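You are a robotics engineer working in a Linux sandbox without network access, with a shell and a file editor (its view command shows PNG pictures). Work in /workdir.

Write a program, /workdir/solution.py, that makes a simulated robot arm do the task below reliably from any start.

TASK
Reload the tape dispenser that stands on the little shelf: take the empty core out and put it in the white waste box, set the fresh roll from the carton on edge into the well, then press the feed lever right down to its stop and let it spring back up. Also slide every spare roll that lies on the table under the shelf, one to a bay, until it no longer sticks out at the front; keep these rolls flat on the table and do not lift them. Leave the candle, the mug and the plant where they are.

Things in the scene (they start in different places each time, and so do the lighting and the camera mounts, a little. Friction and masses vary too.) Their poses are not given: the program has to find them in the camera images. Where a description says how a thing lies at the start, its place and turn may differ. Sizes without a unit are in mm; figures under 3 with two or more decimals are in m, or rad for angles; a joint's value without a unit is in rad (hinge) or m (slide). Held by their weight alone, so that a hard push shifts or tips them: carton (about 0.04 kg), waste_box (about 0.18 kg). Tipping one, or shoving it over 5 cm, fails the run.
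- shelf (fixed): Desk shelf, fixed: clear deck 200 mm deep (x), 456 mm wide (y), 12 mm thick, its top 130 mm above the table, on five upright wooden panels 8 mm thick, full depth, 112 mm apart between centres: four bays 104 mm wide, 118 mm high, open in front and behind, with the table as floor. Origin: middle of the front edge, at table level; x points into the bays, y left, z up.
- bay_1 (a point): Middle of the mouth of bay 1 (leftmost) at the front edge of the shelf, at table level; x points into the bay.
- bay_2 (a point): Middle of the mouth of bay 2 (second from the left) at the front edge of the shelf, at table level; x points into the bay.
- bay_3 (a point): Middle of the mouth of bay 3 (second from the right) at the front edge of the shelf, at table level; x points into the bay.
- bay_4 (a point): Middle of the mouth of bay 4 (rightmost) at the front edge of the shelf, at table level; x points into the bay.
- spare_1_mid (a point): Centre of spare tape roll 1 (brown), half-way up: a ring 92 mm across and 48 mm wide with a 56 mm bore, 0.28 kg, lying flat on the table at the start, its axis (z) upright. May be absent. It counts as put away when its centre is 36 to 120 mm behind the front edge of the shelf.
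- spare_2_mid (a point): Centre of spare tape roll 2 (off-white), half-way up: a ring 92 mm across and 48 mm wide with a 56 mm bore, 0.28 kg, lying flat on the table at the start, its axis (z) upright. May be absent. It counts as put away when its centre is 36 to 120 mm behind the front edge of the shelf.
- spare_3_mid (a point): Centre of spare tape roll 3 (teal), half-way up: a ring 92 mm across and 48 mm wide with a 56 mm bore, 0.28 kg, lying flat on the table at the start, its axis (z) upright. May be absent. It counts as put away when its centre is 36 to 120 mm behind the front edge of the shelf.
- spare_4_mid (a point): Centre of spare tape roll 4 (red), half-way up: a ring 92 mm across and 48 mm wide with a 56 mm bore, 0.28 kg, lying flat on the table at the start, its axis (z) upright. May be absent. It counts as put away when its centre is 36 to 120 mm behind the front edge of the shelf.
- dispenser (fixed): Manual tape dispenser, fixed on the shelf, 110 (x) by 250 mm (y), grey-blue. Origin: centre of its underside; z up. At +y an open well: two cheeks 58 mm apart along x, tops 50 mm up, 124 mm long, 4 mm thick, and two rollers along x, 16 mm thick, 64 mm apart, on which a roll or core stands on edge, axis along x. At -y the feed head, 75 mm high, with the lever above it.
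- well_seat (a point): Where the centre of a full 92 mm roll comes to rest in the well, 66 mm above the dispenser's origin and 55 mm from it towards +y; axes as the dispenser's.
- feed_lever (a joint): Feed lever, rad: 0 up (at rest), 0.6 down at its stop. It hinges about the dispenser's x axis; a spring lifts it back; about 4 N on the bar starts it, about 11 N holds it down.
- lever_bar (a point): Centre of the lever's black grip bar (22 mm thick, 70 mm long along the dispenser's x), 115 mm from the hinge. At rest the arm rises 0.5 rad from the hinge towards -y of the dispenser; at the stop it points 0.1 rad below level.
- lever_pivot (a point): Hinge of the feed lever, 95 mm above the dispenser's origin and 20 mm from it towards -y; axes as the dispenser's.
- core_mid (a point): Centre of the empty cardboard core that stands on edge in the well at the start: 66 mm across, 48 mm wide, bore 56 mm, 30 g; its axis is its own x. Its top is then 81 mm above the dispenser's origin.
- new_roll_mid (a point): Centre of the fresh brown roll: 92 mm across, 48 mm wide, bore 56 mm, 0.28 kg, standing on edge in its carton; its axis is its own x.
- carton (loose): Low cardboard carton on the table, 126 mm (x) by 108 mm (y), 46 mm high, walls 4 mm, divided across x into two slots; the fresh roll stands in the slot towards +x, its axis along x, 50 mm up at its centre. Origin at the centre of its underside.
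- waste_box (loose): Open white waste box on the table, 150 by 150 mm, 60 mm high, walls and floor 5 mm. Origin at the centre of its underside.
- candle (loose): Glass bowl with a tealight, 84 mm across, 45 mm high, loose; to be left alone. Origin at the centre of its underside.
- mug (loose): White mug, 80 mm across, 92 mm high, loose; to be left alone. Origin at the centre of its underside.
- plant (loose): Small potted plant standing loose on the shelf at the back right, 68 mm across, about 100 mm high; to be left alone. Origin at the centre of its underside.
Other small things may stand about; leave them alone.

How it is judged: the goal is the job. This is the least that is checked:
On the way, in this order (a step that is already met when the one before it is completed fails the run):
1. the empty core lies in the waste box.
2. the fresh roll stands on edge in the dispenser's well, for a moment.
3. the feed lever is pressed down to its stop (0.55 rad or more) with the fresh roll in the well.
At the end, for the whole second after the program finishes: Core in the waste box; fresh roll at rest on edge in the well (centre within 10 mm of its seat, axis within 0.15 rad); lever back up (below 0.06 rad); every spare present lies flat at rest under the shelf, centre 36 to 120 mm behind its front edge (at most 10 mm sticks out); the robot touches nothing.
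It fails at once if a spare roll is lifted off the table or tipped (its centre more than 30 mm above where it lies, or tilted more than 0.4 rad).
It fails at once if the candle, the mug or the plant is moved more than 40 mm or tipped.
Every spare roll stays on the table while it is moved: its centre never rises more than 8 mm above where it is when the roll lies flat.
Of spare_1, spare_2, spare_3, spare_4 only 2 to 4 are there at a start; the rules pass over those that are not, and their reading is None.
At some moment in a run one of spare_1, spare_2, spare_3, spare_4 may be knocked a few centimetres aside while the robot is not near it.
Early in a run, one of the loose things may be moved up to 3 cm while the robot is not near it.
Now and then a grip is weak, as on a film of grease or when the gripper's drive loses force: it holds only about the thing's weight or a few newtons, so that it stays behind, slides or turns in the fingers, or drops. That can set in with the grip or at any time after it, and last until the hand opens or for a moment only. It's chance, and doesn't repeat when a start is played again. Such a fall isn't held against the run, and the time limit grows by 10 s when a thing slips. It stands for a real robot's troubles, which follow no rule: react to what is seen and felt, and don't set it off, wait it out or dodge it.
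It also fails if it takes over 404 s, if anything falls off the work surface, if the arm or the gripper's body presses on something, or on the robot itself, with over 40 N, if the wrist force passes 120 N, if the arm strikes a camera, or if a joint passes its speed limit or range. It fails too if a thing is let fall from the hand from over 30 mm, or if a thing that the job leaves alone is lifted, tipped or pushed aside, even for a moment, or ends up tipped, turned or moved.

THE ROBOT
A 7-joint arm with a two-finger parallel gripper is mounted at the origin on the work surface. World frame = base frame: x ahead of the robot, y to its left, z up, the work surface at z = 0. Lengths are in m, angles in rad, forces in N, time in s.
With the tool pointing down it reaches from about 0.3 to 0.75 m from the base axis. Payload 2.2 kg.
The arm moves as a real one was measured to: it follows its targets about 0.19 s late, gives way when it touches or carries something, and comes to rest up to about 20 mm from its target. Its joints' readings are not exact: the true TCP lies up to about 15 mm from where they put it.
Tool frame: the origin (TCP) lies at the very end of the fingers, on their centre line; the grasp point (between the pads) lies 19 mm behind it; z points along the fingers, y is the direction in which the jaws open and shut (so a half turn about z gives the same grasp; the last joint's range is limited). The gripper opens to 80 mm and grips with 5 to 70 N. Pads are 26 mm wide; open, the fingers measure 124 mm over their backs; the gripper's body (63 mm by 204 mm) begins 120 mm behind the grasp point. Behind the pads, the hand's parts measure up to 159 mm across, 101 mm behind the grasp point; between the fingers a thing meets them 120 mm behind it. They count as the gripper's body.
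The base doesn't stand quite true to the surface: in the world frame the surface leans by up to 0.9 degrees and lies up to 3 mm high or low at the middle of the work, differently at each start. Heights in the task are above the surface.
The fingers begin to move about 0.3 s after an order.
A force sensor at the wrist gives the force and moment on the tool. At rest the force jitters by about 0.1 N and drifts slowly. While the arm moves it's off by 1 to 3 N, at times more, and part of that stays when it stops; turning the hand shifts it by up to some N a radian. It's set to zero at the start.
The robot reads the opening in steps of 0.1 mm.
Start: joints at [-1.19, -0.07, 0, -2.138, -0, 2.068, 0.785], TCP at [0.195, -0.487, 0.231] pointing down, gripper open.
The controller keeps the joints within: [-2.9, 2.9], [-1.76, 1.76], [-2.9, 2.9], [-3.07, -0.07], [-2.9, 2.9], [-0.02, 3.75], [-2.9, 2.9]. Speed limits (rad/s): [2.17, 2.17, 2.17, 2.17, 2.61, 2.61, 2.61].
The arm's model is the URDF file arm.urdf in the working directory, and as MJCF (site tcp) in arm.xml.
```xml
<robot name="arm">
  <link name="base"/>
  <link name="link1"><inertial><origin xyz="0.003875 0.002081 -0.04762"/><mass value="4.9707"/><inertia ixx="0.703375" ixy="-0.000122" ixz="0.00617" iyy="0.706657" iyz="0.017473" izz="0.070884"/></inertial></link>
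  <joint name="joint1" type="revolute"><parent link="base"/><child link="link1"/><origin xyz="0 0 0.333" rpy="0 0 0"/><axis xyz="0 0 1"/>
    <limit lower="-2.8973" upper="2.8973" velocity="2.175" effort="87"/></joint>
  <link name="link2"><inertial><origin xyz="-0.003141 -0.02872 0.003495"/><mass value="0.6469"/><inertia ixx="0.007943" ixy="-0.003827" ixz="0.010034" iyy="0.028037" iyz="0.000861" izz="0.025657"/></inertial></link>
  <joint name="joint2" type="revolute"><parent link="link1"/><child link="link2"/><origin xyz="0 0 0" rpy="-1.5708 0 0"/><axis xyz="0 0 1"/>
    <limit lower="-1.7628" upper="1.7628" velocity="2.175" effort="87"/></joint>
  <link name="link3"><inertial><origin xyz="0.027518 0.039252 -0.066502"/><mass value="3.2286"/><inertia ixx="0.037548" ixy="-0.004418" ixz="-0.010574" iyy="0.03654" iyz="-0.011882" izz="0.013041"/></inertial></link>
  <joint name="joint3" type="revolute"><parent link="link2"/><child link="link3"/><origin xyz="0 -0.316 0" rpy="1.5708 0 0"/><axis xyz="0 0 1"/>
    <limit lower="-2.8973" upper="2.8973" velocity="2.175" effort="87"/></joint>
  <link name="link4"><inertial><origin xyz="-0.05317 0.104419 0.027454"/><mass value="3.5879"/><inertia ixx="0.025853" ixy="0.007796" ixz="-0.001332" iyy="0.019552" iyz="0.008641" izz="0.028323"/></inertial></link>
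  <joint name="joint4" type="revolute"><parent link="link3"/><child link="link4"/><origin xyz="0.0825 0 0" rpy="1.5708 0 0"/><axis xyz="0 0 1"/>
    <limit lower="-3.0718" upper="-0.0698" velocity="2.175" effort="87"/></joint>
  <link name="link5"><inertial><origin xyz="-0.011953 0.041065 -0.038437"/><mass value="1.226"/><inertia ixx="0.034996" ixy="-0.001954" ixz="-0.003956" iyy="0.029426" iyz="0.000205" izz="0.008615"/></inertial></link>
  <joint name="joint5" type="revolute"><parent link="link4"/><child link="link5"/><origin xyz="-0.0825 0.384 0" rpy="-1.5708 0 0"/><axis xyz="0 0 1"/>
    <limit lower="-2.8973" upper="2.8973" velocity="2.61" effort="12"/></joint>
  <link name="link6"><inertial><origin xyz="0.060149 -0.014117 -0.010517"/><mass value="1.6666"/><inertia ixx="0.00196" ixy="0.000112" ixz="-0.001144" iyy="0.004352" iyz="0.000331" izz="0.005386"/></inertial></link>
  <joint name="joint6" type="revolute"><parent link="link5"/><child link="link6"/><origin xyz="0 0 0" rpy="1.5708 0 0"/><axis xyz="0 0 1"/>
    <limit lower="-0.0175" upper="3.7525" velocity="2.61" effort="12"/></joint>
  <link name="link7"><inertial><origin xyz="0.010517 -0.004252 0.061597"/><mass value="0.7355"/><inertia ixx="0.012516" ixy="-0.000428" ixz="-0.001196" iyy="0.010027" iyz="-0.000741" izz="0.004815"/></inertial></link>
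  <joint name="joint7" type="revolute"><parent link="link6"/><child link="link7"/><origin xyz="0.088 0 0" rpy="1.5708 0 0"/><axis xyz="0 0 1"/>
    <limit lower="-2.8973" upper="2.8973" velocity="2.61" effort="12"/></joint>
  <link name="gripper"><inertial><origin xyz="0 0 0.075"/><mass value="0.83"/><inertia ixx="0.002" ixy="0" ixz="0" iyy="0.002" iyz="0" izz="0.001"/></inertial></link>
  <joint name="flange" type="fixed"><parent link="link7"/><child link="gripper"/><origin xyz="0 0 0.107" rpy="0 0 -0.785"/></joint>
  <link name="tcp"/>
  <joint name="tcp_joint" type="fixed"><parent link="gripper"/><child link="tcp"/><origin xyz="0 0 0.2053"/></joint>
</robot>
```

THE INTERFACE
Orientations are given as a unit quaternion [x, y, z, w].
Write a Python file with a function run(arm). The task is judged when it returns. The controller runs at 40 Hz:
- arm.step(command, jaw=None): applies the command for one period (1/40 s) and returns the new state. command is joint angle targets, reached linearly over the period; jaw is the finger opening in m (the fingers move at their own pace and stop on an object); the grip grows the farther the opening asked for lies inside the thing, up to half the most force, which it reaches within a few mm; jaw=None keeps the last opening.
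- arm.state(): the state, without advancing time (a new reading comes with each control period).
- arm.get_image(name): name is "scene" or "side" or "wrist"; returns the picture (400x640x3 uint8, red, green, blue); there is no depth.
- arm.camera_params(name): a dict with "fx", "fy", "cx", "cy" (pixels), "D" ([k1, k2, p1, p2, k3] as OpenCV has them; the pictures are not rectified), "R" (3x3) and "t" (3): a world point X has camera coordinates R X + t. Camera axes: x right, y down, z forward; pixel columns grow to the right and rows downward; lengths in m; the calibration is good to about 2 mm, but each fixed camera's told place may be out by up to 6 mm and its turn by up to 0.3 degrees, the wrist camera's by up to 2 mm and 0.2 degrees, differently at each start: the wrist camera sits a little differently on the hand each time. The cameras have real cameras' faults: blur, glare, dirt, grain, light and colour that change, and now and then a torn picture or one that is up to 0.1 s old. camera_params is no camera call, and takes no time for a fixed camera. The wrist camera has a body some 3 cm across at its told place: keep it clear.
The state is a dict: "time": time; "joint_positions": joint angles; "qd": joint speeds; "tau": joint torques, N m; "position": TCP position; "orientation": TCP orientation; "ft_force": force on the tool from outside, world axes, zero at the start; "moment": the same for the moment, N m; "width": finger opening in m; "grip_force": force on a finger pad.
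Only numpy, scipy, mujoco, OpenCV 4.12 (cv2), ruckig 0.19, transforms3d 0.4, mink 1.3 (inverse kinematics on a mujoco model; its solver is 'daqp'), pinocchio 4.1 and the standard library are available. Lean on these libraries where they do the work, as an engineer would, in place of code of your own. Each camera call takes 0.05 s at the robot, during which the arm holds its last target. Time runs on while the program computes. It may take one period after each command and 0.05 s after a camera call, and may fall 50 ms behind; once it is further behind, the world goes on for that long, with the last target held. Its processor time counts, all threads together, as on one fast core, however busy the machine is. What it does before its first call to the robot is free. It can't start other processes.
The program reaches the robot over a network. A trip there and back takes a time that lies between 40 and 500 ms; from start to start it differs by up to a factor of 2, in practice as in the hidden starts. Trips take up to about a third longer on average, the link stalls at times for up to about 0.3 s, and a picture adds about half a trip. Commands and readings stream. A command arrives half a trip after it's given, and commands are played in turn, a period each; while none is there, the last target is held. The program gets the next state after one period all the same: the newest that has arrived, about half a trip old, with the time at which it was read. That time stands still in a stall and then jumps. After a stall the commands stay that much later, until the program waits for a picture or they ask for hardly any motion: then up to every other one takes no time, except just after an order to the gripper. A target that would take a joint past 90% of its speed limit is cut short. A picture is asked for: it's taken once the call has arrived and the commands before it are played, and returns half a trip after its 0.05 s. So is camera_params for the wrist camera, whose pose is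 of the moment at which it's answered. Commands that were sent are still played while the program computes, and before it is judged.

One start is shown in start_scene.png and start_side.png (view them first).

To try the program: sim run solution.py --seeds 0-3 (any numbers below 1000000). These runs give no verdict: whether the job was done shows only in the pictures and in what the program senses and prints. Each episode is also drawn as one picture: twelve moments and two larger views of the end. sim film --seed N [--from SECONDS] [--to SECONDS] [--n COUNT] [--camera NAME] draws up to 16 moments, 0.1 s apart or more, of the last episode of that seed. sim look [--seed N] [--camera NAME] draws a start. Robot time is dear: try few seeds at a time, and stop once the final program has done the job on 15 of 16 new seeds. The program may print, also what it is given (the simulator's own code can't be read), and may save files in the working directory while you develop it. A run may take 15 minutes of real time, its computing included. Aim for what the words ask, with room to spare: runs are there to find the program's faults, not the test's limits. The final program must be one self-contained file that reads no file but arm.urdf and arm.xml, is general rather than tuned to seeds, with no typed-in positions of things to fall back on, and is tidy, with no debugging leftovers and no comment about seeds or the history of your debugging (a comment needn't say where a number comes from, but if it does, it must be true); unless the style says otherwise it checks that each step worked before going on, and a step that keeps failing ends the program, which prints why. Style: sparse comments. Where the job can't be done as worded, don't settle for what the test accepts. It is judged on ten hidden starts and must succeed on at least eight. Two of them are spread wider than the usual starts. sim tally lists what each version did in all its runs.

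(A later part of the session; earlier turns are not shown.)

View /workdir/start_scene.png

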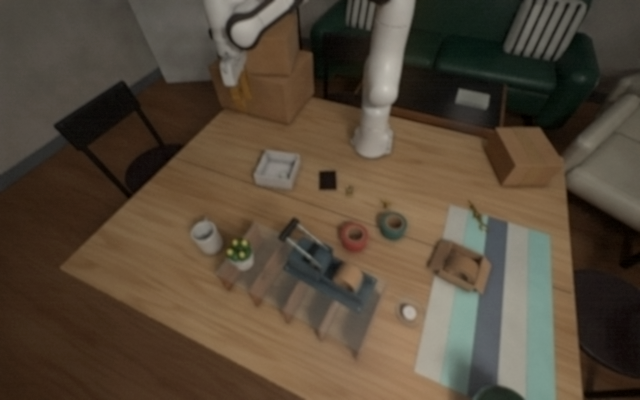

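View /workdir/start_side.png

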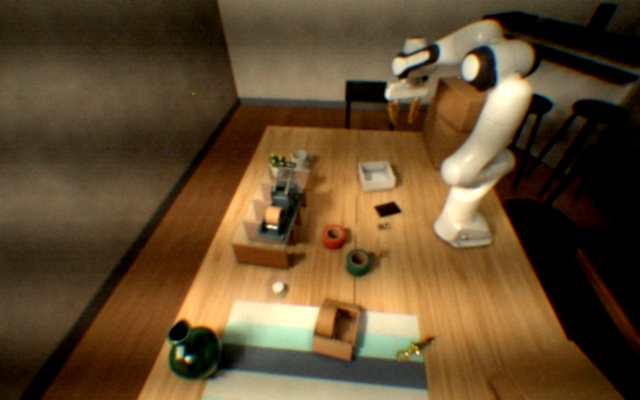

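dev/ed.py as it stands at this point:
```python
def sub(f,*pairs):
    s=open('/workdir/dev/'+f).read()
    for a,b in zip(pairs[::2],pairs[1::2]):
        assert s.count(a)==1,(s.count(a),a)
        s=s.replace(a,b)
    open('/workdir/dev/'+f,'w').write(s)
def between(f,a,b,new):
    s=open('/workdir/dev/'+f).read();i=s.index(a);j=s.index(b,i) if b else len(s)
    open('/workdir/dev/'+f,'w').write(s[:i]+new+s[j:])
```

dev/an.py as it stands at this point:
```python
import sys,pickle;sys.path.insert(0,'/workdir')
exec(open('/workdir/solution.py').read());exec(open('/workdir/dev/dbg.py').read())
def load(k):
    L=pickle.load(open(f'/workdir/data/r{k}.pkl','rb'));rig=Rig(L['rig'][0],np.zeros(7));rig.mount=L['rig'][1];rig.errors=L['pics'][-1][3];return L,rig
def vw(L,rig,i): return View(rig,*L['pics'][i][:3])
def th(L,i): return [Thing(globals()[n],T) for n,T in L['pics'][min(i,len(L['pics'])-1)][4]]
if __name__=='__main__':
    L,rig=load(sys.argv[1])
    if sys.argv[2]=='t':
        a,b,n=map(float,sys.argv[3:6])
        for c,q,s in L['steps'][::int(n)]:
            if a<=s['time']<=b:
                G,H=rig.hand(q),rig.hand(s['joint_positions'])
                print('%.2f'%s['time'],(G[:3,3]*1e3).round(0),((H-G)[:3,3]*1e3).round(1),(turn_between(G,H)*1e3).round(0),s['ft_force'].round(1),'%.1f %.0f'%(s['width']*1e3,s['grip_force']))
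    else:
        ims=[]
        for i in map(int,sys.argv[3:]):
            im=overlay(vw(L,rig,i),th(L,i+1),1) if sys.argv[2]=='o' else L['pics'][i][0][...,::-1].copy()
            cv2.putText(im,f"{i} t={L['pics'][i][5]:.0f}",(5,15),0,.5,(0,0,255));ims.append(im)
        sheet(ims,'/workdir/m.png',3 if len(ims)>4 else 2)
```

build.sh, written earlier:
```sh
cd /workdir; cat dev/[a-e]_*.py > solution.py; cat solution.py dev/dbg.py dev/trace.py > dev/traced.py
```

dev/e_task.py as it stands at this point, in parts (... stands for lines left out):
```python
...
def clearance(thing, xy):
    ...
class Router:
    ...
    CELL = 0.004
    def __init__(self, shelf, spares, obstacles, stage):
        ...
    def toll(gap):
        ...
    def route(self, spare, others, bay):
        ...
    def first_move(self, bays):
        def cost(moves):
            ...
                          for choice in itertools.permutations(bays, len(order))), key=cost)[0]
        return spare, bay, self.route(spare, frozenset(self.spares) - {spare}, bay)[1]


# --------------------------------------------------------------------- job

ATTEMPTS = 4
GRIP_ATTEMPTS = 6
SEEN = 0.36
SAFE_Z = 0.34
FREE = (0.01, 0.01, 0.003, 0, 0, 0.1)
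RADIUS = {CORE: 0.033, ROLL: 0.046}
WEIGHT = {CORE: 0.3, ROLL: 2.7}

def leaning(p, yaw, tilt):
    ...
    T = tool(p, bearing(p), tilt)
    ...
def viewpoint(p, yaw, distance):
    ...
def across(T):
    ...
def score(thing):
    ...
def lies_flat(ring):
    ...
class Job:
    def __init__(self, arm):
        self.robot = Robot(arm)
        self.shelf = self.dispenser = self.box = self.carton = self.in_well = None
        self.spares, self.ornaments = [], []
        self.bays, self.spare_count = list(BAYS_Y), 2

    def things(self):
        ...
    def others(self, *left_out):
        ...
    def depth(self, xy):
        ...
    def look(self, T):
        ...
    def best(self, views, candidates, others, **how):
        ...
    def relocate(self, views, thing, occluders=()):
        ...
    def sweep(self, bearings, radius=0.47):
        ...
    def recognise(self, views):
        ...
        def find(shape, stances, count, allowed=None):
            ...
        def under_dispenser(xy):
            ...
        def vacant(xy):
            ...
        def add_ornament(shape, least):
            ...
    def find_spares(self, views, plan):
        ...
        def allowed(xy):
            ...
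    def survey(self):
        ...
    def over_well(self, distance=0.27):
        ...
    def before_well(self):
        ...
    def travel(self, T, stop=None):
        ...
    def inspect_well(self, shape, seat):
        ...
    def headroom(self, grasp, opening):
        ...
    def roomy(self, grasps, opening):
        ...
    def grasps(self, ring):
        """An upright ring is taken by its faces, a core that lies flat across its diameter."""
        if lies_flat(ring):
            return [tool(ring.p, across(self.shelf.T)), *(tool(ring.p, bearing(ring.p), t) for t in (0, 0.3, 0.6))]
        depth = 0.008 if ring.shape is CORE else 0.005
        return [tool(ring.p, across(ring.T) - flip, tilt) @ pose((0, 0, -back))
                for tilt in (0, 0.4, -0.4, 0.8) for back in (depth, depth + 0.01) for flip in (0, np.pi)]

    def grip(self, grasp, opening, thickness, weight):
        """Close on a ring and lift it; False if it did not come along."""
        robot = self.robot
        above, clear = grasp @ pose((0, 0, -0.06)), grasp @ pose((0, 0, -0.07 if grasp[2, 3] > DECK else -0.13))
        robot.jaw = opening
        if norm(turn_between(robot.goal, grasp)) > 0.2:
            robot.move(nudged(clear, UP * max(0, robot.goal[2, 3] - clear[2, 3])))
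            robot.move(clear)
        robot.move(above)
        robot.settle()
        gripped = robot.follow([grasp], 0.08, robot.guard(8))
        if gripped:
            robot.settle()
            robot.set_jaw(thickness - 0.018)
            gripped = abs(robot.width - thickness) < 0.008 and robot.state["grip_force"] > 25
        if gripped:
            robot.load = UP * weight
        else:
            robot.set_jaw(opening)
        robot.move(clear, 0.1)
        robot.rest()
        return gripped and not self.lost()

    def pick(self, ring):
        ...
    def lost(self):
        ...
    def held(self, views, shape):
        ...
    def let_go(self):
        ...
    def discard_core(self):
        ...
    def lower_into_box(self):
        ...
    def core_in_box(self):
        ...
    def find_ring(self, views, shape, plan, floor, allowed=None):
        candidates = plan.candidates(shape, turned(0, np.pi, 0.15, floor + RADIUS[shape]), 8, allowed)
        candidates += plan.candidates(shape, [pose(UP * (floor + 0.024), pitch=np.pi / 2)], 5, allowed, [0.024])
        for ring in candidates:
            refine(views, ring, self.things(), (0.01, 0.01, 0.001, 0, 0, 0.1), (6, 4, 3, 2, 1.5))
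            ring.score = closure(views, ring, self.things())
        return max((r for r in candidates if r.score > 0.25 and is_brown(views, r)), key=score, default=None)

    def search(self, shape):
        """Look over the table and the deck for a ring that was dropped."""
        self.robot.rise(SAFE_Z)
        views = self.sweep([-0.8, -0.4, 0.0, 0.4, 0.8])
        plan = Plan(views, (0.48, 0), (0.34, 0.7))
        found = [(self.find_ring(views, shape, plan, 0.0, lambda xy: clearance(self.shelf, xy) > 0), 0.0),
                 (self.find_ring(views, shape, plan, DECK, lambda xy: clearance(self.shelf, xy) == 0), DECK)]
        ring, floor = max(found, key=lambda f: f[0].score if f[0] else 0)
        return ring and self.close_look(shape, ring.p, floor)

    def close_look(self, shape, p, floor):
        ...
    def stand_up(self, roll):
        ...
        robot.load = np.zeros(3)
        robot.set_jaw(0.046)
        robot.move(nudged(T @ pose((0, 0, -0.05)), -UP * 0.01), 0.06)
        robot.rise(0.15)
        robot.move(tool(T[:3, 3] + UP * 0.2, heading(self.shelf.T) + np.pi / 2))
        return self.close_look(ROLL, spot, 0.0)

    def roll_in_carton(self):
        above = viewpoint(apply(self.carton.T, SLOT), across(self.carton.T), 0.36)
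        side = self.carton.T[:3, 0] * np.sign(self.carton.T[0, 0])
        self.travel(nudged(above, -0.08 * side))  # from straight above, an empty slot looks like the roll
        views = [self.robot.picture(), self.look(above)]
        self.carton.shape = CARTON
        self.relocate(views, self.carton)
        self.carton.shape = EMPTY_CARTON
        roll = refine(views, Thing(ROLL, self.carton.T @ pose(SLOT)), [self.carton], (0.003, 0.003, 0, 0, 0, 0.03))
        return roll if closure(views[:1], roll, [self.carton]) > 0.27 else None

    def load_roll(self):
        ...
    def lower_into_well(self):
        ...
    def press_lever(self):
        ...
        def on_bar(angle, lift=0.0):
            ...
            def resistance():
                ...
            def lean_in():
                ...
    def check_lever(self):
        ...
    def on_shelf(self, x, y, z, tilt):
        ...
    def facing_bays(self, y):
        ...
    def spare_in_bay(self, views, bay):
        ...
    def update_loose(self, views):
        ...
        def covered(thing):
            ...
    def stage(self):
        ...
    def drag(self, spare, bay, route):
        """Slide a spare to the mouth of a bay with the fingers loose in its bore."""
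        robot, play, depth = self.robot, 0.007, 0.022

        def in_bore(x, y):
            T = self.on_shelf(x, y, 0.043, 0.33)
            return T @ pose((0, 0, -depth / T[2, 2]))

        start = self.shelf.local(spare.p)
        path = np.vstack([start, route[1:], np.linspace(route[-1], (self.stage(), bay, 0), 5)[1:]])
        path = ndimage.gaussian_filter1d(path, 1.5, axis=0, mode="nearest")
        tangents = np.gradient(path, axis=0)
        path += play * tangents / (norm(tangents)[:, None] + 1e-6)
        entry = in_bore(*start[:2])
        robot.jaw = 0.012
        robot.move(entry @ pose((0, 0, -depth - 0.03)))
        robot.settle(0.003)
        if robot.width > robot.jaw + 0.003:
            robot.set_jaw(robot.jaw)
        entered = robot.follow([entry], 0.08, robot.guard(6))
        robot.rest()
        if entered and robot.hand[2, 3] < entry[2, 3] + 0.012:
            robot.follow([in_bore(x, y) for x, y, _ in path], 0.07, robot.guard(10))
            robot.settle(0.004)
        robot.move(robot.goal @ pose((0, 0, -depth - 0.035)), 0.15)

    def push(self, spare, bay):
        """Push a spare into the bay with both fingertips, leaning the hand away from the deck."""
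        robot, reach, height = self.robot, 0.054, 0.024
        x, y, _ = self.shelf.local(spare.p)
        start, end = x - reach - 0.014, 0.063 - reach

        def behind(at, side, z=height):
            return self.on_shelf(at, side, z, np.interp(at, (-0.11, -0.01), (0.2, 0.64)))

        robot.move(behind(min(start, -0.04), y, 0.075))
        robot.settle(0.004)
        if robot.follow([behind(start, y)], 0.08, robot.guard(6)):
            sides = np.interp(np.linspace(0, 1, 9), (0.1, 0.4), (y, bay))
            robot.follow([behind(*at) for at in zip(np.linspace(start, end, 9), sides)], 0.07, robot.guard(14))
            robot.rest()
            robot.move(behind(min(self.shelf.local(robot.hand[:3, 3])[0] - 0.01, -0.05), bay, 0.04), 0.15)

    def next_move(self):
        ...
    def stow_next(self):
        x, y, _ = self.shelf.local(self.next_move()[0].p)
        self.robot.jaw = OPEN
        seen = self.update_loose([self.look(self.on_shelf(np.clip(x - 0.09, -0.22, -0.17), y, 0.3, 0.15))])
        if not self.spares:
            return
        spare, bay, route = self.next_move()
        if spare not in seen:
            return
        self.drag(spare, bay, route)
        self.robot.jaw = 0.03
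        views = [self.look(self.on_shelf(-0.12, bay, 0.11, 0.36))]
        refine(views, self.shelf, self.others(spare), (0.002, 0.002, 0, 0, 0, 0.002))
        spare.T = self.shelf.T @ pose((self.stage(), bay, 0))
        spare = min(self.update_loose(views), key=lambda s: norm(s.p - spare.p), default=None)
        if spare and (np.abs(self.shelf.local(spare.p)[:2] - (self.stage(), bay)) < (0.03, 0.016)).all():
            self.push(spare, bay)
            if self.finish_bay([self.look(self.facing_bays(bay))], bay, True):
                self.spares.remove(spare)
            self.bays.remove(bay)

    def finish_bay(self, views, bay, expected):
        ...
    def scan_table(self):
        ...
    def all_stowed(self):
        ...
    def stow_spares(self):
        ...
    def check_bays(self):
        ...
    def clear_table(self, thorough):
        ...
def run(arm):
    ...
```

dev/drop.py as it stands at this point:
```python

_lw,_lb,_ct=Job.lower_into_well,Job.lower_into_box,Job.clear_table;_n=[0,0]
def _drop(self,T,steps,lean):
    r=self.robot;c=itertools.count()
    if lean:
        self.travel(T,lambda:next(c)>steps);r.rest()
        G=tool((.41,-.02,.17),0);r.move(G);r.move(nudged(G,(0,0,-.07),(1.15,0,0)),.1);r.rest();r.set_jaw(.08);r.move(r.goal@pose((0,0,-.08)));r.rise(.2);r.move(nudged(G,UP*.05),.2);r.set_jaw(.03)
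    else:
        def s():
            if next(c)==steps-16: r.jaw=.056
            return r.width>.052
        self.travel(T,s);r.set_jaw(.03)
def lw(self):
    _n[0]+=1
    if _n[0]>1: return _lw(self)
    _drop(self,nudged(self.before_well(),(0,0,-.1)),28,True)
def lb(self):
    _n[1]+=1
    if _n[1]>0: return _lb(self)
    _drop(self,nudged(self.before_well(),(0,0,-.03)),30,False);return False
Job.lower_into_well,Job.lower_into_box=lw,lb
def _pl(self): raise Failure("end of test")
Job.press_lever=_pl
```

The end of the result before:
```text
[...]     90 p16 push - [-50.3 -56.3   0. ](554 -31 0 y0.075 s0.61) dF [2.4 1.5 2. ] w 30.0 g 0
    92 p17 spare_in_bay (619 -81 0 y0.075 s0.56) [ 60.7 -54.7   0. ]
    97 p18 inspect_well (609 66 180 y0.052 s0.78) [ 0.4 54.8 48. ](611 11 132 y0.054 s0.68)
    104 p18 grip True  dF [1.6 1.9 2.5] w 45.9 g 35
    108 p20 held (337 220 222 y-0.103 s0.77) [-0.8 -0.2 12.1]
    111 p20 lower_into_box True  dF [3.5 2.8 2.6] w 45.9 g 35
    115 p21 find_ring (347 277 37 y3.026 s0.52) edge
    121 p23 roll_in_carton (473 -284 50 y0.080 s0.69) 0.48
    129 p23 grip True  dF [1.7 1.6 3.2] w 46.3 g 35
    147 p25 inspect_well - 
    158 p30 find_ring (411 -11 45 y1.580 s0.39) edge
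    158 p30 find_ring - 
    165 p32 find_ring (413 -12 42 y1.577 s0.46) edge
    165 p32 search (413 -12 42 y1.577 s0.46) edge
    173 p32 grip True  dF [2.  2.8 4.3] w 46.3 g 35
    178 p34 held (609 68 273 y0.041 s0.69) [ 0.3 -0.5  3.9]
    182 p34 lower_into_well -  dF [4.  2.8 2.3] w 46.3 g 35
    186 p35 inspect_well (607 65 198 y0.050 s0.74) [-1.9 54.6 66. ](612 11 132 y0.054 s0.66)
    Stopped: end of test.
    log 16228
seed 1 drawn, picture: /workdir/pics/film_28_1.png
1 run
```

```bash
cd /workdir; f=$(sim film --seed 1 --from 135 --to 141 --n 9 --camera wrist | awk '{print $2}'); cp $f m1.png;  f=$(sim film --seed 1 --from 44 --to 52 --n 12 --camera wrist | awk '{print $2}'); cp $f m2.png
```

View /workdir/m1.png

View /workdir/m2.png

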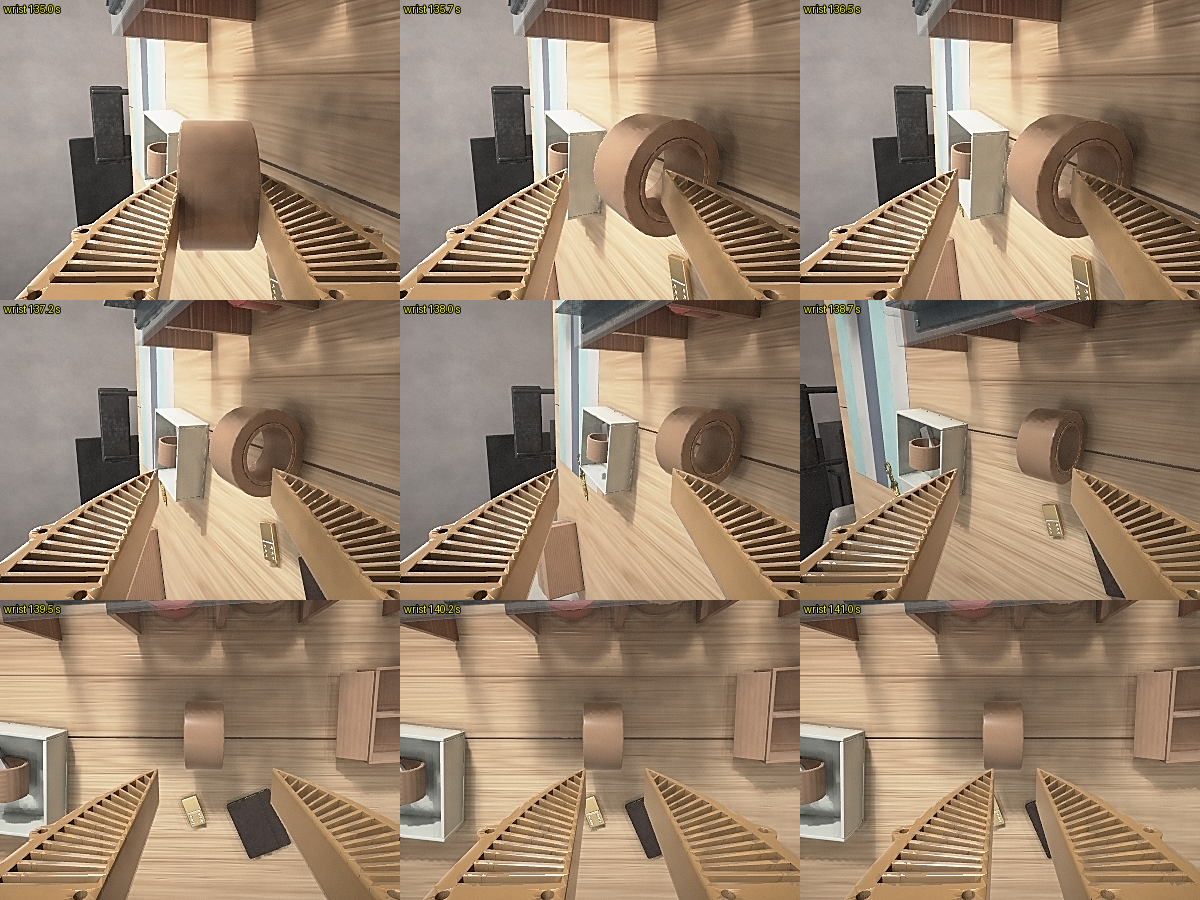

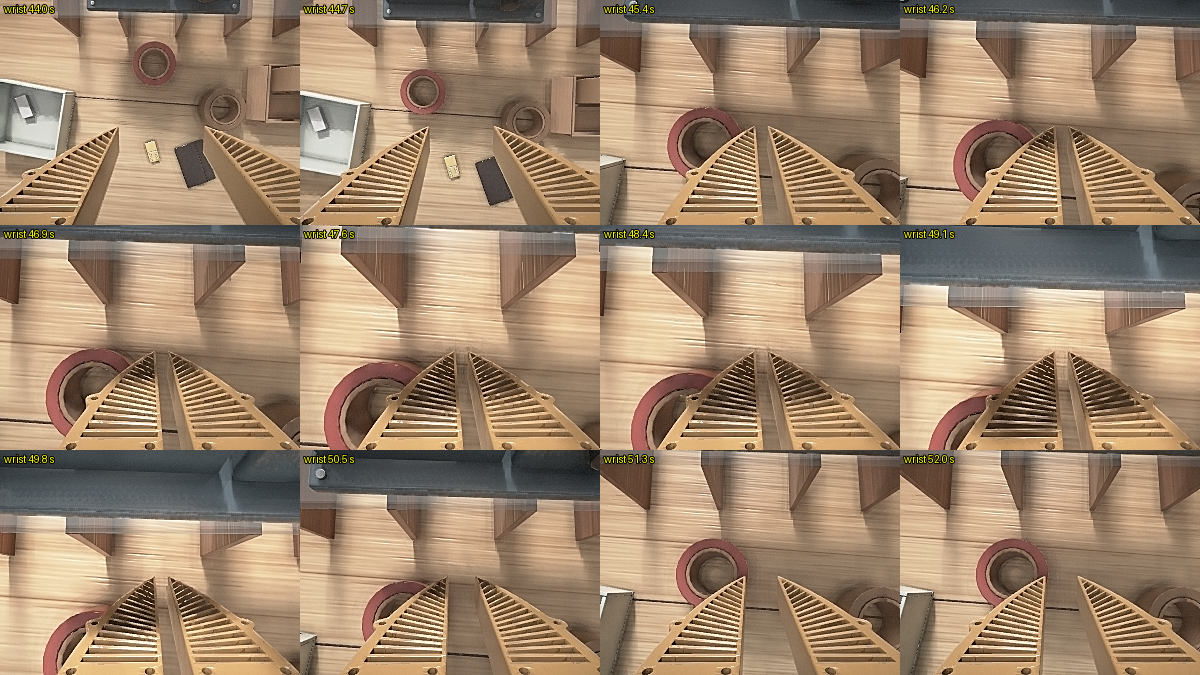

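```bash
cd /workdir/dev; python - <<'E'
from ed import *
sub('e_task.py','''        entered = robot.follow([entry], 0.08, robot.guard(6))
''','''        check = refine([robot.picture()], Thing(SPARE, spare.T), reaches=(6, 4, 3, 2, 1.5))
        # A spare that the next look from above finds again is trusted: the fingers hide most of it here.
        self.in_doubt = not self.in_doubt and (check.score < 0.22 or norm(check.p - spare.p) > 0.006)
        if self.in_doubt:
            return False
        entered = robot.follow([entry], 0.06, robot.guard(6))
''','''-depth - 0.035)), 0.15)
''','''-depth - 0.035)), 0.15)
        return entered
''','''        self.drag(spare, bay, route)
''','''        if not self.drag(spare, bay, route):
            return
''','''list(BAYS_Y), 2
''','''list(BAYS_Y), 2
        self.in_doubt = False
''')
sub('drop.py','(0,0,-.07),(1.15,0,0)','(0,0,-.114),(.9,0,0)')
open('trace.py','a').write('''
_rf=refine
def refine(v,t,*a,**k):
    p=t.p.copy();r=_rf(v,t,*a,**k)
    if t.shape is SPARE and k.get('reaches')==(6,4,3,2,1.5): print('   hover %.2f %.1f'%(r.score,1e3*norm(r.p-p)))
    return r
''')
E
sh build.sh; cd ..; sim run dev/dropped.py --seeds 1,8
```

```text
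seed 1: ran (275.45 s, 36.47 s of it while the program computed)
  peaks (forces smoothed over 0.04 s; joint_speed as a share of its limit): {'wrist_N': 21.14, 'joint_speed': 0.55}
  printed:
    31 p6 survey - [(555 -31 0 y0.074 s0.60) (612 11 130 y0.052 s0.60) (346 277 0 y-0.116 s0.75) (442 -285 0 y0.065 s0.60) (609 66 178 y0.050 s0.00) (484 15 0 y0.003 s0.76) (399 -143 0 y-0.001 s0.56) (618 -378 0 y-0.000 s0.75) (652 355 0 y0.001 s0.49)][ 0.  10.4  4.3 -2.   7.5 -2.8 19.9 -0.4  2.2 -2.4  0.5  2.7 -0.3 -4.4  0.7 -8. ]
       hover 0.63 1.6
    49 p11 drag True  dF [3.4 2.6 1.9] w 12.0 g 0
    57 p12 push - [-50.1  52.9   0. ](555 -31 0 y0.073 s0.56) dF [2.4 1.7 1.7] w 30.0 g 0
    59 p13 spare_in_bay (601 32 0 y0.073 s0.45) [50.5 60.   0. ]
       hover 0.42 1.6
    71 p15 drag True  dF [2.1 2.1 2.3] w 12.0 g 0
    79 p16 push - [-50.4 -56.2   0. ](555 -32 0 y0.075 s0.61) dF [3.3 1.8 1.4] w 30.0 g 0
    81 p17 spare_in_bay (619 -81 0 y0.075 s0.53) [ 60.6 -54.6   0. ]
    86 p18 inspect_well (609 66 180 y0.051 s0.78) [ 0.4 54.9 48. ](611 11 132 y0.054 s0.68)
    93 p18 grip True  dF [2.  2.9 1.6] w 45.9 g 35
    97 p20 held (337 219 222 y-0.098 s0.75) [-1.  -0.  12.6]
    100 p20 lower_into_box True  dF [2.3 3.4 3.3] w 45.9 g 35
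    104 p21 find_ring (347 277 37 y3.026 s0.52) edge
    110 p23 roll_in_carton (473 -284 50 y0.081 s0.68) 0.43
    118 p23 grip True  dF [1.3 1.2 3.7] w 46.3 g 35
    135 p25 inspect_well - 
    147 p30 find_ring (418 -40 22 y-0.000 s0.48) flat
    147 p30 find_ring - 
    153 p32 find_ring (419 -40 22 y0.000 s0.34) flat
    153 p32 search (419 -40 22 y0.000 s0.34) flat
    162 p32 grip False  dF [ 7.4  2.3 20.3] w 46.0 g 0
    163 p32 stand_up -  dF [ 7.4  2.3 20.3] w 68.0 g 0
    174 p37 find_ring (433 -42 22 y0.000 s0.54) flat
    174 p37 find_ring - 
    181 p39 find_ring (434 -43 21 y0.000 s0.40) flat
    181 p39 search (434 -43 21 y0.000 s0.40) flat
    189 p39 grip False  dF [ 8.   2.3 20.7] w 46.0 g 0
    190 p39 stand_up -  dF [ 8.   2.3 20.7] w 68.0 g 0
    202 p44 find_ring (449 -43 22 y0.000 s0.51) flat
    202 p44 find_ring - 
    208 p46 find_ring (449 -43 22 y0.000 s0.42) flat
    208 p46 search (449 -43 22 y0.000 s0.42) flat
    217 p46 grip False  dF [ 7.3  2.4 19.9] w 46.0 g 0
    218 p46 stand_up -  dF [ 7.3  2.4 19.9] w 68.0 g 0
    230 p51 find_ring (464 -44 23 y0.000 s0.48) flat
    230 p51 find_ring (578 -79 175 y-0.006 s0.28) edge
    236 p53 find_ring (464 -45 21 y0.000 s0.49) flat
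    236 p53 search (464 -45 21 y0.000 s0.49) flat
    245 p53 grip False  dF [ 7.1  2.1 19.7] w 46.0 g 0
    246 p53 stand_up -  dF [ 7.1  2.1 19.7] w 68.0 g 0
    257 p58 find_ring (480 -45 23 y0.000 s0.49) flat
    257 p58 find_ring - 
    264 p60 find_ring (479 -46 22 y0.000 s0.52) flat
    264 p60 search (479 -46 22 y0.000 s0.52) flat
    273 p60 grip False  dF [ 7.   1.9 18.6] w 46.0 g 0
    274 p60 stand_up -  dF [ 7.   1.9 18.6] w 68.0 g 0
    Stopped: the fresh roll could not be set in the well.
    log 16228
seed 8: ran (219.15 s, 29.48 s of it while the program computed)
  peaks (forces smoothed over 0.04 s; joint_speed as a share of its limit): {'wrist_N': 38.23, 'joint_speed': 0.49}
  printed:
    32 p6 survey - [(497 89 0 y0.042 s0.51) (559 128 130 y0.013 s0.64) (427 482 0 y0.070 s0.70) (356 -402 0 y-0.039 s0.60) (556 183 178 y0.012 s0.00) (407 285 0 y0.001 s0.72) (427 -29 0 y0.002 s0.72) (610 -362 0 y-0.001 s0.68) (588 499 0 y0.001 s0.48)][-0.   8.3 -4.3 -8.2  8.9 -0.6 14.2  0.2  0.9 -1.  -0.3  2.3 -0.5  2.2  1.1  0.6]
       hover 0.60 2.4
    50 p11 drag True  dF [2.2 2.6 2.4] w 12.0 g 0
    58 p12 push - [-47.  -53.6   0. ](497 89 0 y0.042 s0.45) dF [1.9 1.5 1.9] w 30.0 g 0
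    60 p13 spare_in_bay (577 38 0 y0.042 s0.29) [ 78.3 -54.8   0. ]
       hover 0.60 0.9
    70 p15 drag True  dF [2.4 2.3 1.9] w 12.0 g 0
    78 p16 push - [-48.5 170.1   0. ](497 87 0 y0.040 s0.46) dF [2.  2.1 1.9] w 30.0 g 0
    80 p17 spare_in_bay (552 258 0 y0.040 s0.31) [ 61.9 168.1   0. ]
    85 p18 inspect_well (556 183 179 y-0.000 s0.72) [-1.5 55.2 48. ](559 128 131 y0.014 s0.68)
    92 p18 grip True  dF [1.5 2.  3.1] w 45.9 g 35
    96 p20 held (428 422 221 y0.070 s0.82) [-2.1 -0.6 12.6]
    101 p20 lower_into_box True  dF [2.5 2.5 2.2] w 45.9 g 35
    105 p21 find_ring (428 481 36 y0.099 s0.48) edge
    111 p23 roll_in_carton (384 -403 50 y-0.068 s0.72) 0.59
    120 p23 grip True  dF [1.7 2.6 3.6] w 46.3 g 35
    137 p25 inspect_well - 
    148 p30 find_ring (419 -40 24 y0.000 s0.60) flat
    148 p30 find_ring (524 51 170 y0.133 s0.31) edge
    155 p32 find_ring (419 -39 20 y0.000 s0.59) flat
    155 p32 search (419 -39 20 y0.000 s0.59) flat
    163 p32 grip False  dF [ 9.1  1.7 22.1] w 46.0 g 0
    164 p32 stand_up -  dF [ 9.1  1.7 22.1] w 68.0 g 0
    175 p37 find_ring (434 -41 24 y0.000 s0.61) flat
    175 p37 find_ring (524 51 170 y0.147 s0.34) edge
    182 p39 find_ring (435 -40 19 y0.000 s0.61) flat
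    182 p39 search (435 -40 19 y0.000 s0.61) flat
    190 p39 grip False  dF [ 7.9  2.  22.5] w 46.0 g 0
    191 p39 stand_up -  dF [ 7.9  2.  22.5] w 68.0 g 0
    203 p44 find_ring (450 -41 24 y0.000 s0.57) flat
    203 p44 find_ring (521 68 172 y0.201 s0.33) edge
    210 p46 find_ring (451 -40 19 y0.000 s0.57) flat
    210 p46 search (451 -40 19 y0.000 s0.57) flat
    Stopped: the hand ran into something.
    log 20454
seed 1 drawn, picture: /workdir/pics/film_30_1.png
seed 8 drawn, picture: /workdir/pics/film_30_8.png
2 run
```

```bash
cd /workdir; python dev/an.py 16228 t 157 163 8;python dev/an.py 20454 t 210 217 14; f=$(sim film --seed 1 --from 157 --to 162 --n 9 --camera wrist | awk '{print $2}'); cp $f m1.png
```

View /workdir/m1.png

```text
157.06 [409.  -4.  76.] [-1.8  0.  -1.1] [ 1.  6. -2.] [0.6 2.  0.2] 46.0 0
157.28 [409.  -4.  76.] [ 0.2  0.3 -0.2] [ 1.  4. -2.] [0.5 1.9 0.8] 46.0 0
157.47 [410.  -4.  73.] [-0.7  0.3  2.7] [-1.  4. -2.] [0.4 1.9 0.7] 46.0 0
157.67 [414.  -5.  60.] [-4.5  0.8 15.1] [-6.  4. -4.] [0.3 1.9 0.8] 46.0 0
157.87 [419.  -5.  45.] [-8.   1.1 29.7] [-8. -0. -4.] [0.2 2.2 0.9] 46.0 0
158.06 [424.  -6.  30.] [-10.3   1.5  36.3] [-8. -6. -2.] [0.6 2.4 0.7] 46.0 0
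158.25 [427.  -6.  20.] [-10.1   1.7  32.1] [-6. -5. -2.] [0.7 2.3 0.7] 46.0 0
158.86 [427.  -6.  19.] [12.3  0.4 28.3] [ -0. -51.  -2.] [-6.7  2.7 20.7] 46.0 10
159.05 [427.  -6.  19.] [12.5  0.4 28.4] [ -0. -52.  -2.] [-6.4  2.5 20.6] 46.0 10
159.08 [427.  -6.  19.] [12.5  0.4 28.4] [ -0. -53.  -2.] [-6.5  2.6 20.7] 46.0 10
159.45 [427.  -6.  19.] [12.5  0.4 28.4] [ -0. -53.  -2.] [-6.4  2.7 20.7] 46.0 10
159.66 [426.  -6.  23.] [13.6  0.3 24.7] [ -0. -52.  -2.] [-6.4  2.6 20.5] 46.0 10
159.86 [421.  -5.  38.] [18.3 -0.2  9.2] [  0. -52.  -2.] [-6.5  2.8 20.6] 46.0 10
160.06 [415.  -5.  57.] [23.6 -0.7 -8.9] [  2. -50.   0.] [ 0.   3.1 10.4] 46.0 5
160.26 [409.  -4.  76.] [ 23.9  -0.9 -25.8] [  5. -28.   3.] [2.2 1.5 1.8] 46.0 1
160.45 [404.  -4.  95.] [ 17.4  -0.9 -39.3] [9. 3. 5.] [1.3 2.1 1.2] 46.0 0
160.66 [398.  -3. 114.] [ 15.9  -0.5 -41. ] [10.  8.  6.] [0.1 2.3 0.4] 46.0 0
160.84 [392.  -3. 133.] [ 16.   -0.3 -41.1] [11.  8.  6.] [-0.2  3.   1.2] 46.0 0
161.06 [389.  -2. 142.] [ 11.8  -0.9 -28.8] [8. 8. 5.] [0.4 1.6 1. ] 46.0 0
161.25 [389.  -2. 143.] [  6.4  -0.9 -10.9] [3. 6. 3.] [-0.8  1.   1. ] 46.0 0
161.67 [389.  -2. 143.] [ 3.  -0.4  5.5] [-1. -2.  2.] [0.  2.2 0.7] 46.0 0
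162.07 [389.  -2. 143.] [ 2.8 -0.4  5.4] [-1. -2.  2.] [0.  2.1 0.8] 46.0 0
162.28 [389.  -2. 143.] [ 2.9 -0.4  5.4] [-1. -2.  2.] [0.2 2.1 0.7] 54.5 0
162.47 [389.  -2. 143.] [ 2.9 -0.4  5.4] [-1. -2.  2.] [0.  2.2 0.8] 67.5 0
162.68 [389.  -2. 143.] [ 2.9 -0.4  5.4] [-1. -2.  2.] [0.1 2.1 0.7] 68.0 0
162.86 [389.  -2. 147.] [ 2.8 -0.4  1. ] [-1. -2.  2.] [-0.   2.1  0.6] 68.0 0
210.55 [401. -19. 340.] [-19.2 -17.   -0.9] [17. 96.  1.] [ 2.2 -0.  -0.3] 80.0 0
210.88 [420.  -2. 340.] [-22.1 -23.9   1.3] [ 19. 130.  -0.] [ 1.8  0.3 -0.4] 64.2 0
211.22 [420.  -2. 316.] [-2.6 -0.3 24. ] [ 4. 15.  4.] [ 2.6  0.6 -0.2] 46.1 0
211.58 [420.  -2. 209.] [ -0.4   1.  114.8] [ 4. -2.  4.] [ 2.2 -1.1  1.2] 46.0 0
211.95 [420.  -2. 143.] [ 1.2  0.2 83.1] [-0. -5.  2.] [1.7 0.9 1. ] 46.0 0
212.30 [423.  -3. 133.] [-6.   0.5 11.5] [-1.  6.  4.] [ 2.5  0.9 -1.4] 46.0 0
212.63 [438.  -4.  82.] [-18.1   1.7  55.2] [-8.  1.  0.] [ 1.9  0.  -0. ] 46.0 0
213.20 [441.  -4.  73.] [-4.  -0.1  1.4] [ 0.  4. -2.] [ 1.3 -0.1 -0. ] 46.0 0
213.54 [441.  -4.  73.] [ 0.5 -0.1 -0.7] [ 1.  4. -2.] [ 2.1  0.5 -0.1] 46.0 0
213.91 [445.  -5.  60.] [-3.6  0.3 12.7] [-6.  4. -4.] [ 1.9  0.2 -0.1] 46.0 0
214.25 [453.  -5.  33.] [-9.7  0.6 34.2] [-5. -2. -2.] [1.2 0.3 0.7] 46.0 0
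214.61 [458.  -6.  18.] [-3.   0.4 30.5] [  1. -18.  -2.] [-2.6 -0.2 13.9] 46.0 6
215.16 [458.  -6.  18.] [ 0.2  0.3 29.4] [  4. -25.  -9.] [-14.2   0.6  27.1] 46.0 14
215.51 [458.  -6.  18.] [ 0.2  0.3 29.4] [  4. -25.  -9.] [-14.1   0.5  27.1] 46.0 14
215.84 [454.  -5.  30.] [ 3.9 -0.1 17.1] [  3. -25. -10.] [-14.2   0.4  27.1] 46.0 14
216.19 [444.  -5.  63.] [ 13.5  -0.9 -15.2] [  4. -26.  -5.] [-6.1  0.1 16.1] 46.0 8
216.55 [439.  -4.  82.] [ 12.6  -0.6 -27.2] [ 6. -2.  0.] [ 2.8 -0.2 -1. ] 46.0 0
216.91 [446.  -5.  56.] [-1.3  1.2 25.6] [-4. -6.  1.] [ 1.8 -0.7  1.3] 46.0 0
```

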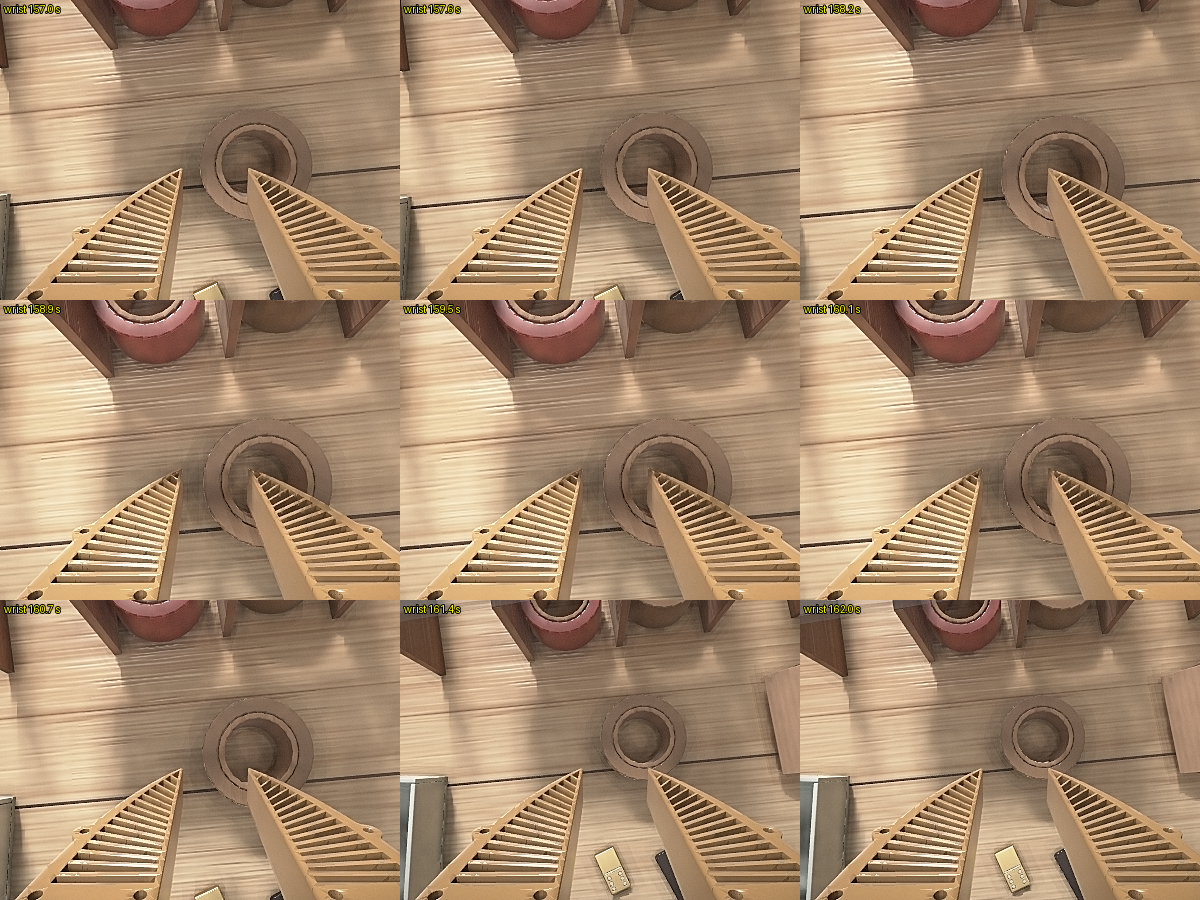

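```bash
cd /workdir/dev; python - <<'E'
from ed import *
f='e_task.py'
between(f,'    def search','    def roll_in_carton','''    def floor(self, xy):
        """Height at which a dropped ring would rest; nan on the rest of the dispenser."""
        local = np.abs((xy - self.dispenser.p[:2]) @ self.dispenser.T[:2, :2])
        return np.select([norm(xy - apply(self.dispenser.T, SEAT)[:2]) < 0.04, (local < (0.07, 0.14)).all(-1),
                          clearance(self.shelf, xy) == 0], [DECK + 0.05, np.nan, DECK], 0.0)

    def search(self, shape):
        """Look over the table and the shelf for a ring that was dropped."""
        self.robot.rise(SAFE_Z)
        views = self.sweep([-0.8, -0.4, 0.0, 0.4, 0.8])
        plan = Plan(views, (0.48, 0), (0.34, 0.7))
        found = [(self.find_ring(views, shape, plan, z, lambda xy: self.floor(xy) == z), z)
                 for z in (0.0, DECK, DECK + 0.05)]
        ring, z = max(found, key=lambda f: f[0].score if f[0] else 0)
        return ring and self.close_look(shape, ring.p, z)

    def close_look(self, shape, p, z):
        self.robot.jaw = OPEN
        views = [self.look(leaning(apply(pose(yaw=a), (*0.85 * p[:2], SAFE_Z)), bearing(p), 0.1)) for a in (0.2, 0)]
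        return self.find_ring(views, shape, Plan(views, p[:2], (0.18, 0.18)), z,
                              lambda xy: (norm(xy - p[:2]) < 0.1) & (self.floor(xy) == z))

    def stand_up(self, roll):
        """Set a roll that fell flat on edge again. It is wider than the jaws, so they take it at a chord."""
        robot, yaw, chord = self.robot, heading(self.shelf.T) + np.pi / 2, 0.0357
        grasp = self.roomy([tool(roll.p - UP * 0.012, a) @ pose((s * (chord + 0.007), 0, 0))
                            for a in (yaw, bearing(roll.p)) for s in (1, -1)], OPEN)
        side = -np.sign(apply(inv(grasp), roll.p)[0])
        if not self.grip(grasp, OPEN, 0.079, WEIGHT[ROLL], slide=-0.014 * side):
            self.let_go()
            return None
        in_hand = pose((-side * chord, 0, -0.012), pitch=np.pi / 2)
        middle = self.shelf.local((self.box.p + self.carton.p) / 2)[1]
        spot = apply(self.shelf.T, (-0.14, middle + 0.08 * side, 0))
        T = tool(spot, yaw, 1.3 * side) @ pose(-in_hand[:3, 3])
        T = nudged(T, -UP * apply(T @ in_hand, ROLL.points)[:, 2].min())
        robot.move(tool(T[:3, 3] + UP * max(robot.goal[2, 3] - T[2, 3], 0.1), yaw), 0.2)
        robot.move(nudged(T, UP * 0.03), 0.1)
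        robot.settle(0.004)
        robot.follow([nudged(T, -UP * 0.003)], 0.03, robot.guard(5))
        robot.load = np.zeros(3)
        robot.set_jaw(OPEN)
        robot.rise(T[2, 3] + 0.06, 0.04)
        robot.move(tool(T[:3, 3] + UP * 0.15, yaw))
        return self.close_look(ROLL, spot, 0.0)

''')
sub(f,'thickness, weight):','thickness, weight, slide=0.0):','''        if gripped:
            robot.settle()
''','''        if gripped:
            robot.move(grasp @ pose((slide, 0, 0)), 0.02)
            robot.settle()
''','gripped = robot.follow([grasp], 0.08, robot.guard(8))','''gripped = robot.approach(grasp, 0.06)''',
'''        entered = robot.follow([entry], 0.06, robot.guard(6))
        robot.rest()
        if entered and robot.hand[2, 3] < entry[2, 3] + 0.012:
''','''        entered = robot.approach(entry, 0.05)
        if entered:
''','if robot.follow([behind(start, y)], 0.08, robot.guard(6)):','if robot.approach(behind(start, y), 0.06):')
sub('d_motion.py','''    def rise''','''    def approach(self, T, speed):
        """Go down to T; False if something is in the way."""
        free = self.follow([T], speed, self.guard(7))
        self.rest()
        return free and self.hand[2, 3] < T[2, 3] + 0.008

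    def rise''')
E
sh build.sh; cd ..; sed -i 's/^GRIP_ATTEMPTS = 6/GRIP_ATTEMPTS = 3/' dev/dropped.py; sim run dev/dropped.py --seeds 8 | grep -v -e hover -e drag -e push -e spare_in
```

```text
seed 8: ran (227.65 s, 24.08 s of it while the program computed)
  peaks (forces smoothed over 0.04 s; joint_speed as a share of its limit): {'wrist_N': 3.7, 'joint_speed': 0.53}
  printed:
    32 p6 survey - [(497 89 0 y0.042 s0.51) (559 128 130 y0.013 s0.64) (427 482 0 y0.069 s0.70) (356 -402 0 y-0.039 s0.60) (556 183 178 y0.014 s0.00) (407 285 0 y0.001 s0.72) (427 -29 0 y0.002 s0.72) (610 -362 0 y-0.001 s0.68) (588 498 0 y0.001 s0.48)][-0.   8.2 -4.6 -8.4  8.9 -0.5 14.2  0.2  0.9 -1.  -0.3  2.4 -0.5  2.3  1.2  0.7]
    87 p18 inspect_well (556 183 179 y-0.002 s0.72) [-1.6 55.3 48. ](559 128 131 y0.014 s0.68)
    96 p18 grip False  dF [1.5 2.2 2.1] w 72.0 g 0
    99 p19 inspect_well (556 183 179 y0.004 s0.72) [-1.8 54.9 48. ](559 128 131 y0.014 s0.69)
    107 p19 grip True  dF [2.1 2.2 2. ] w 45.5 g 35
    111 p21 held (429 421 220 y0.068 s0.83) [-1.5 -0.6 13.4]
    116 p21 lower_into_box True  dF [2.8 2.7 2.8] w 45.5 g 35
    120 p22 find_ring (425 483 36 y0.088 s0.55) edge
    126 p24 roll_in_carton (384 -403 50 y-0.068 s0.72) 0.6
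    135 p24 grip True  dF [1.7 2.7 3.2] w 46.3 g 35
    152 p26 inspect_well - 
    163 p31 find_ring (418 -40 24 y0.000 s0.60) flat
    163 p31 find_ring - 
    163 p31 find_ring - 
    173 p33 find_ring (419 -40 21 y0.000 s0.55) flat
    173 p33 search (419 -40 21 y0.000 s0.55) flat
    183 p33 grip True  dF [2.  1.6 3.9] w 72.5 g 31
    199 p35 find_ring (357 95 41 y1.623 s0.47) edge
    199 p35 stand_up (357 95 41 y1.623 s0.47) edge dF [3.3 4.7 3.9] w 80.0 g 0
    213 p35 grip True  dF [4.2 4.1 4. ] w 46.3 g 35
    218 p37 held (559 182 276 y-0.001 s0.75) [-0.6 -0.9  0.1]
    222 p37 lower_into_well -  dF [5.1 2.  1.7] w 46.3 g 35
    226 p38 inspect_well (558 182 197 y0.012 s0.72) [ 0.  54.2 66. ](559 128 131 y0.014 s0.64)
    Stopped: end of test.
    log 20454
seed 8 drawn, picture: /workdir/pics/film_31_8.png
1 run
```

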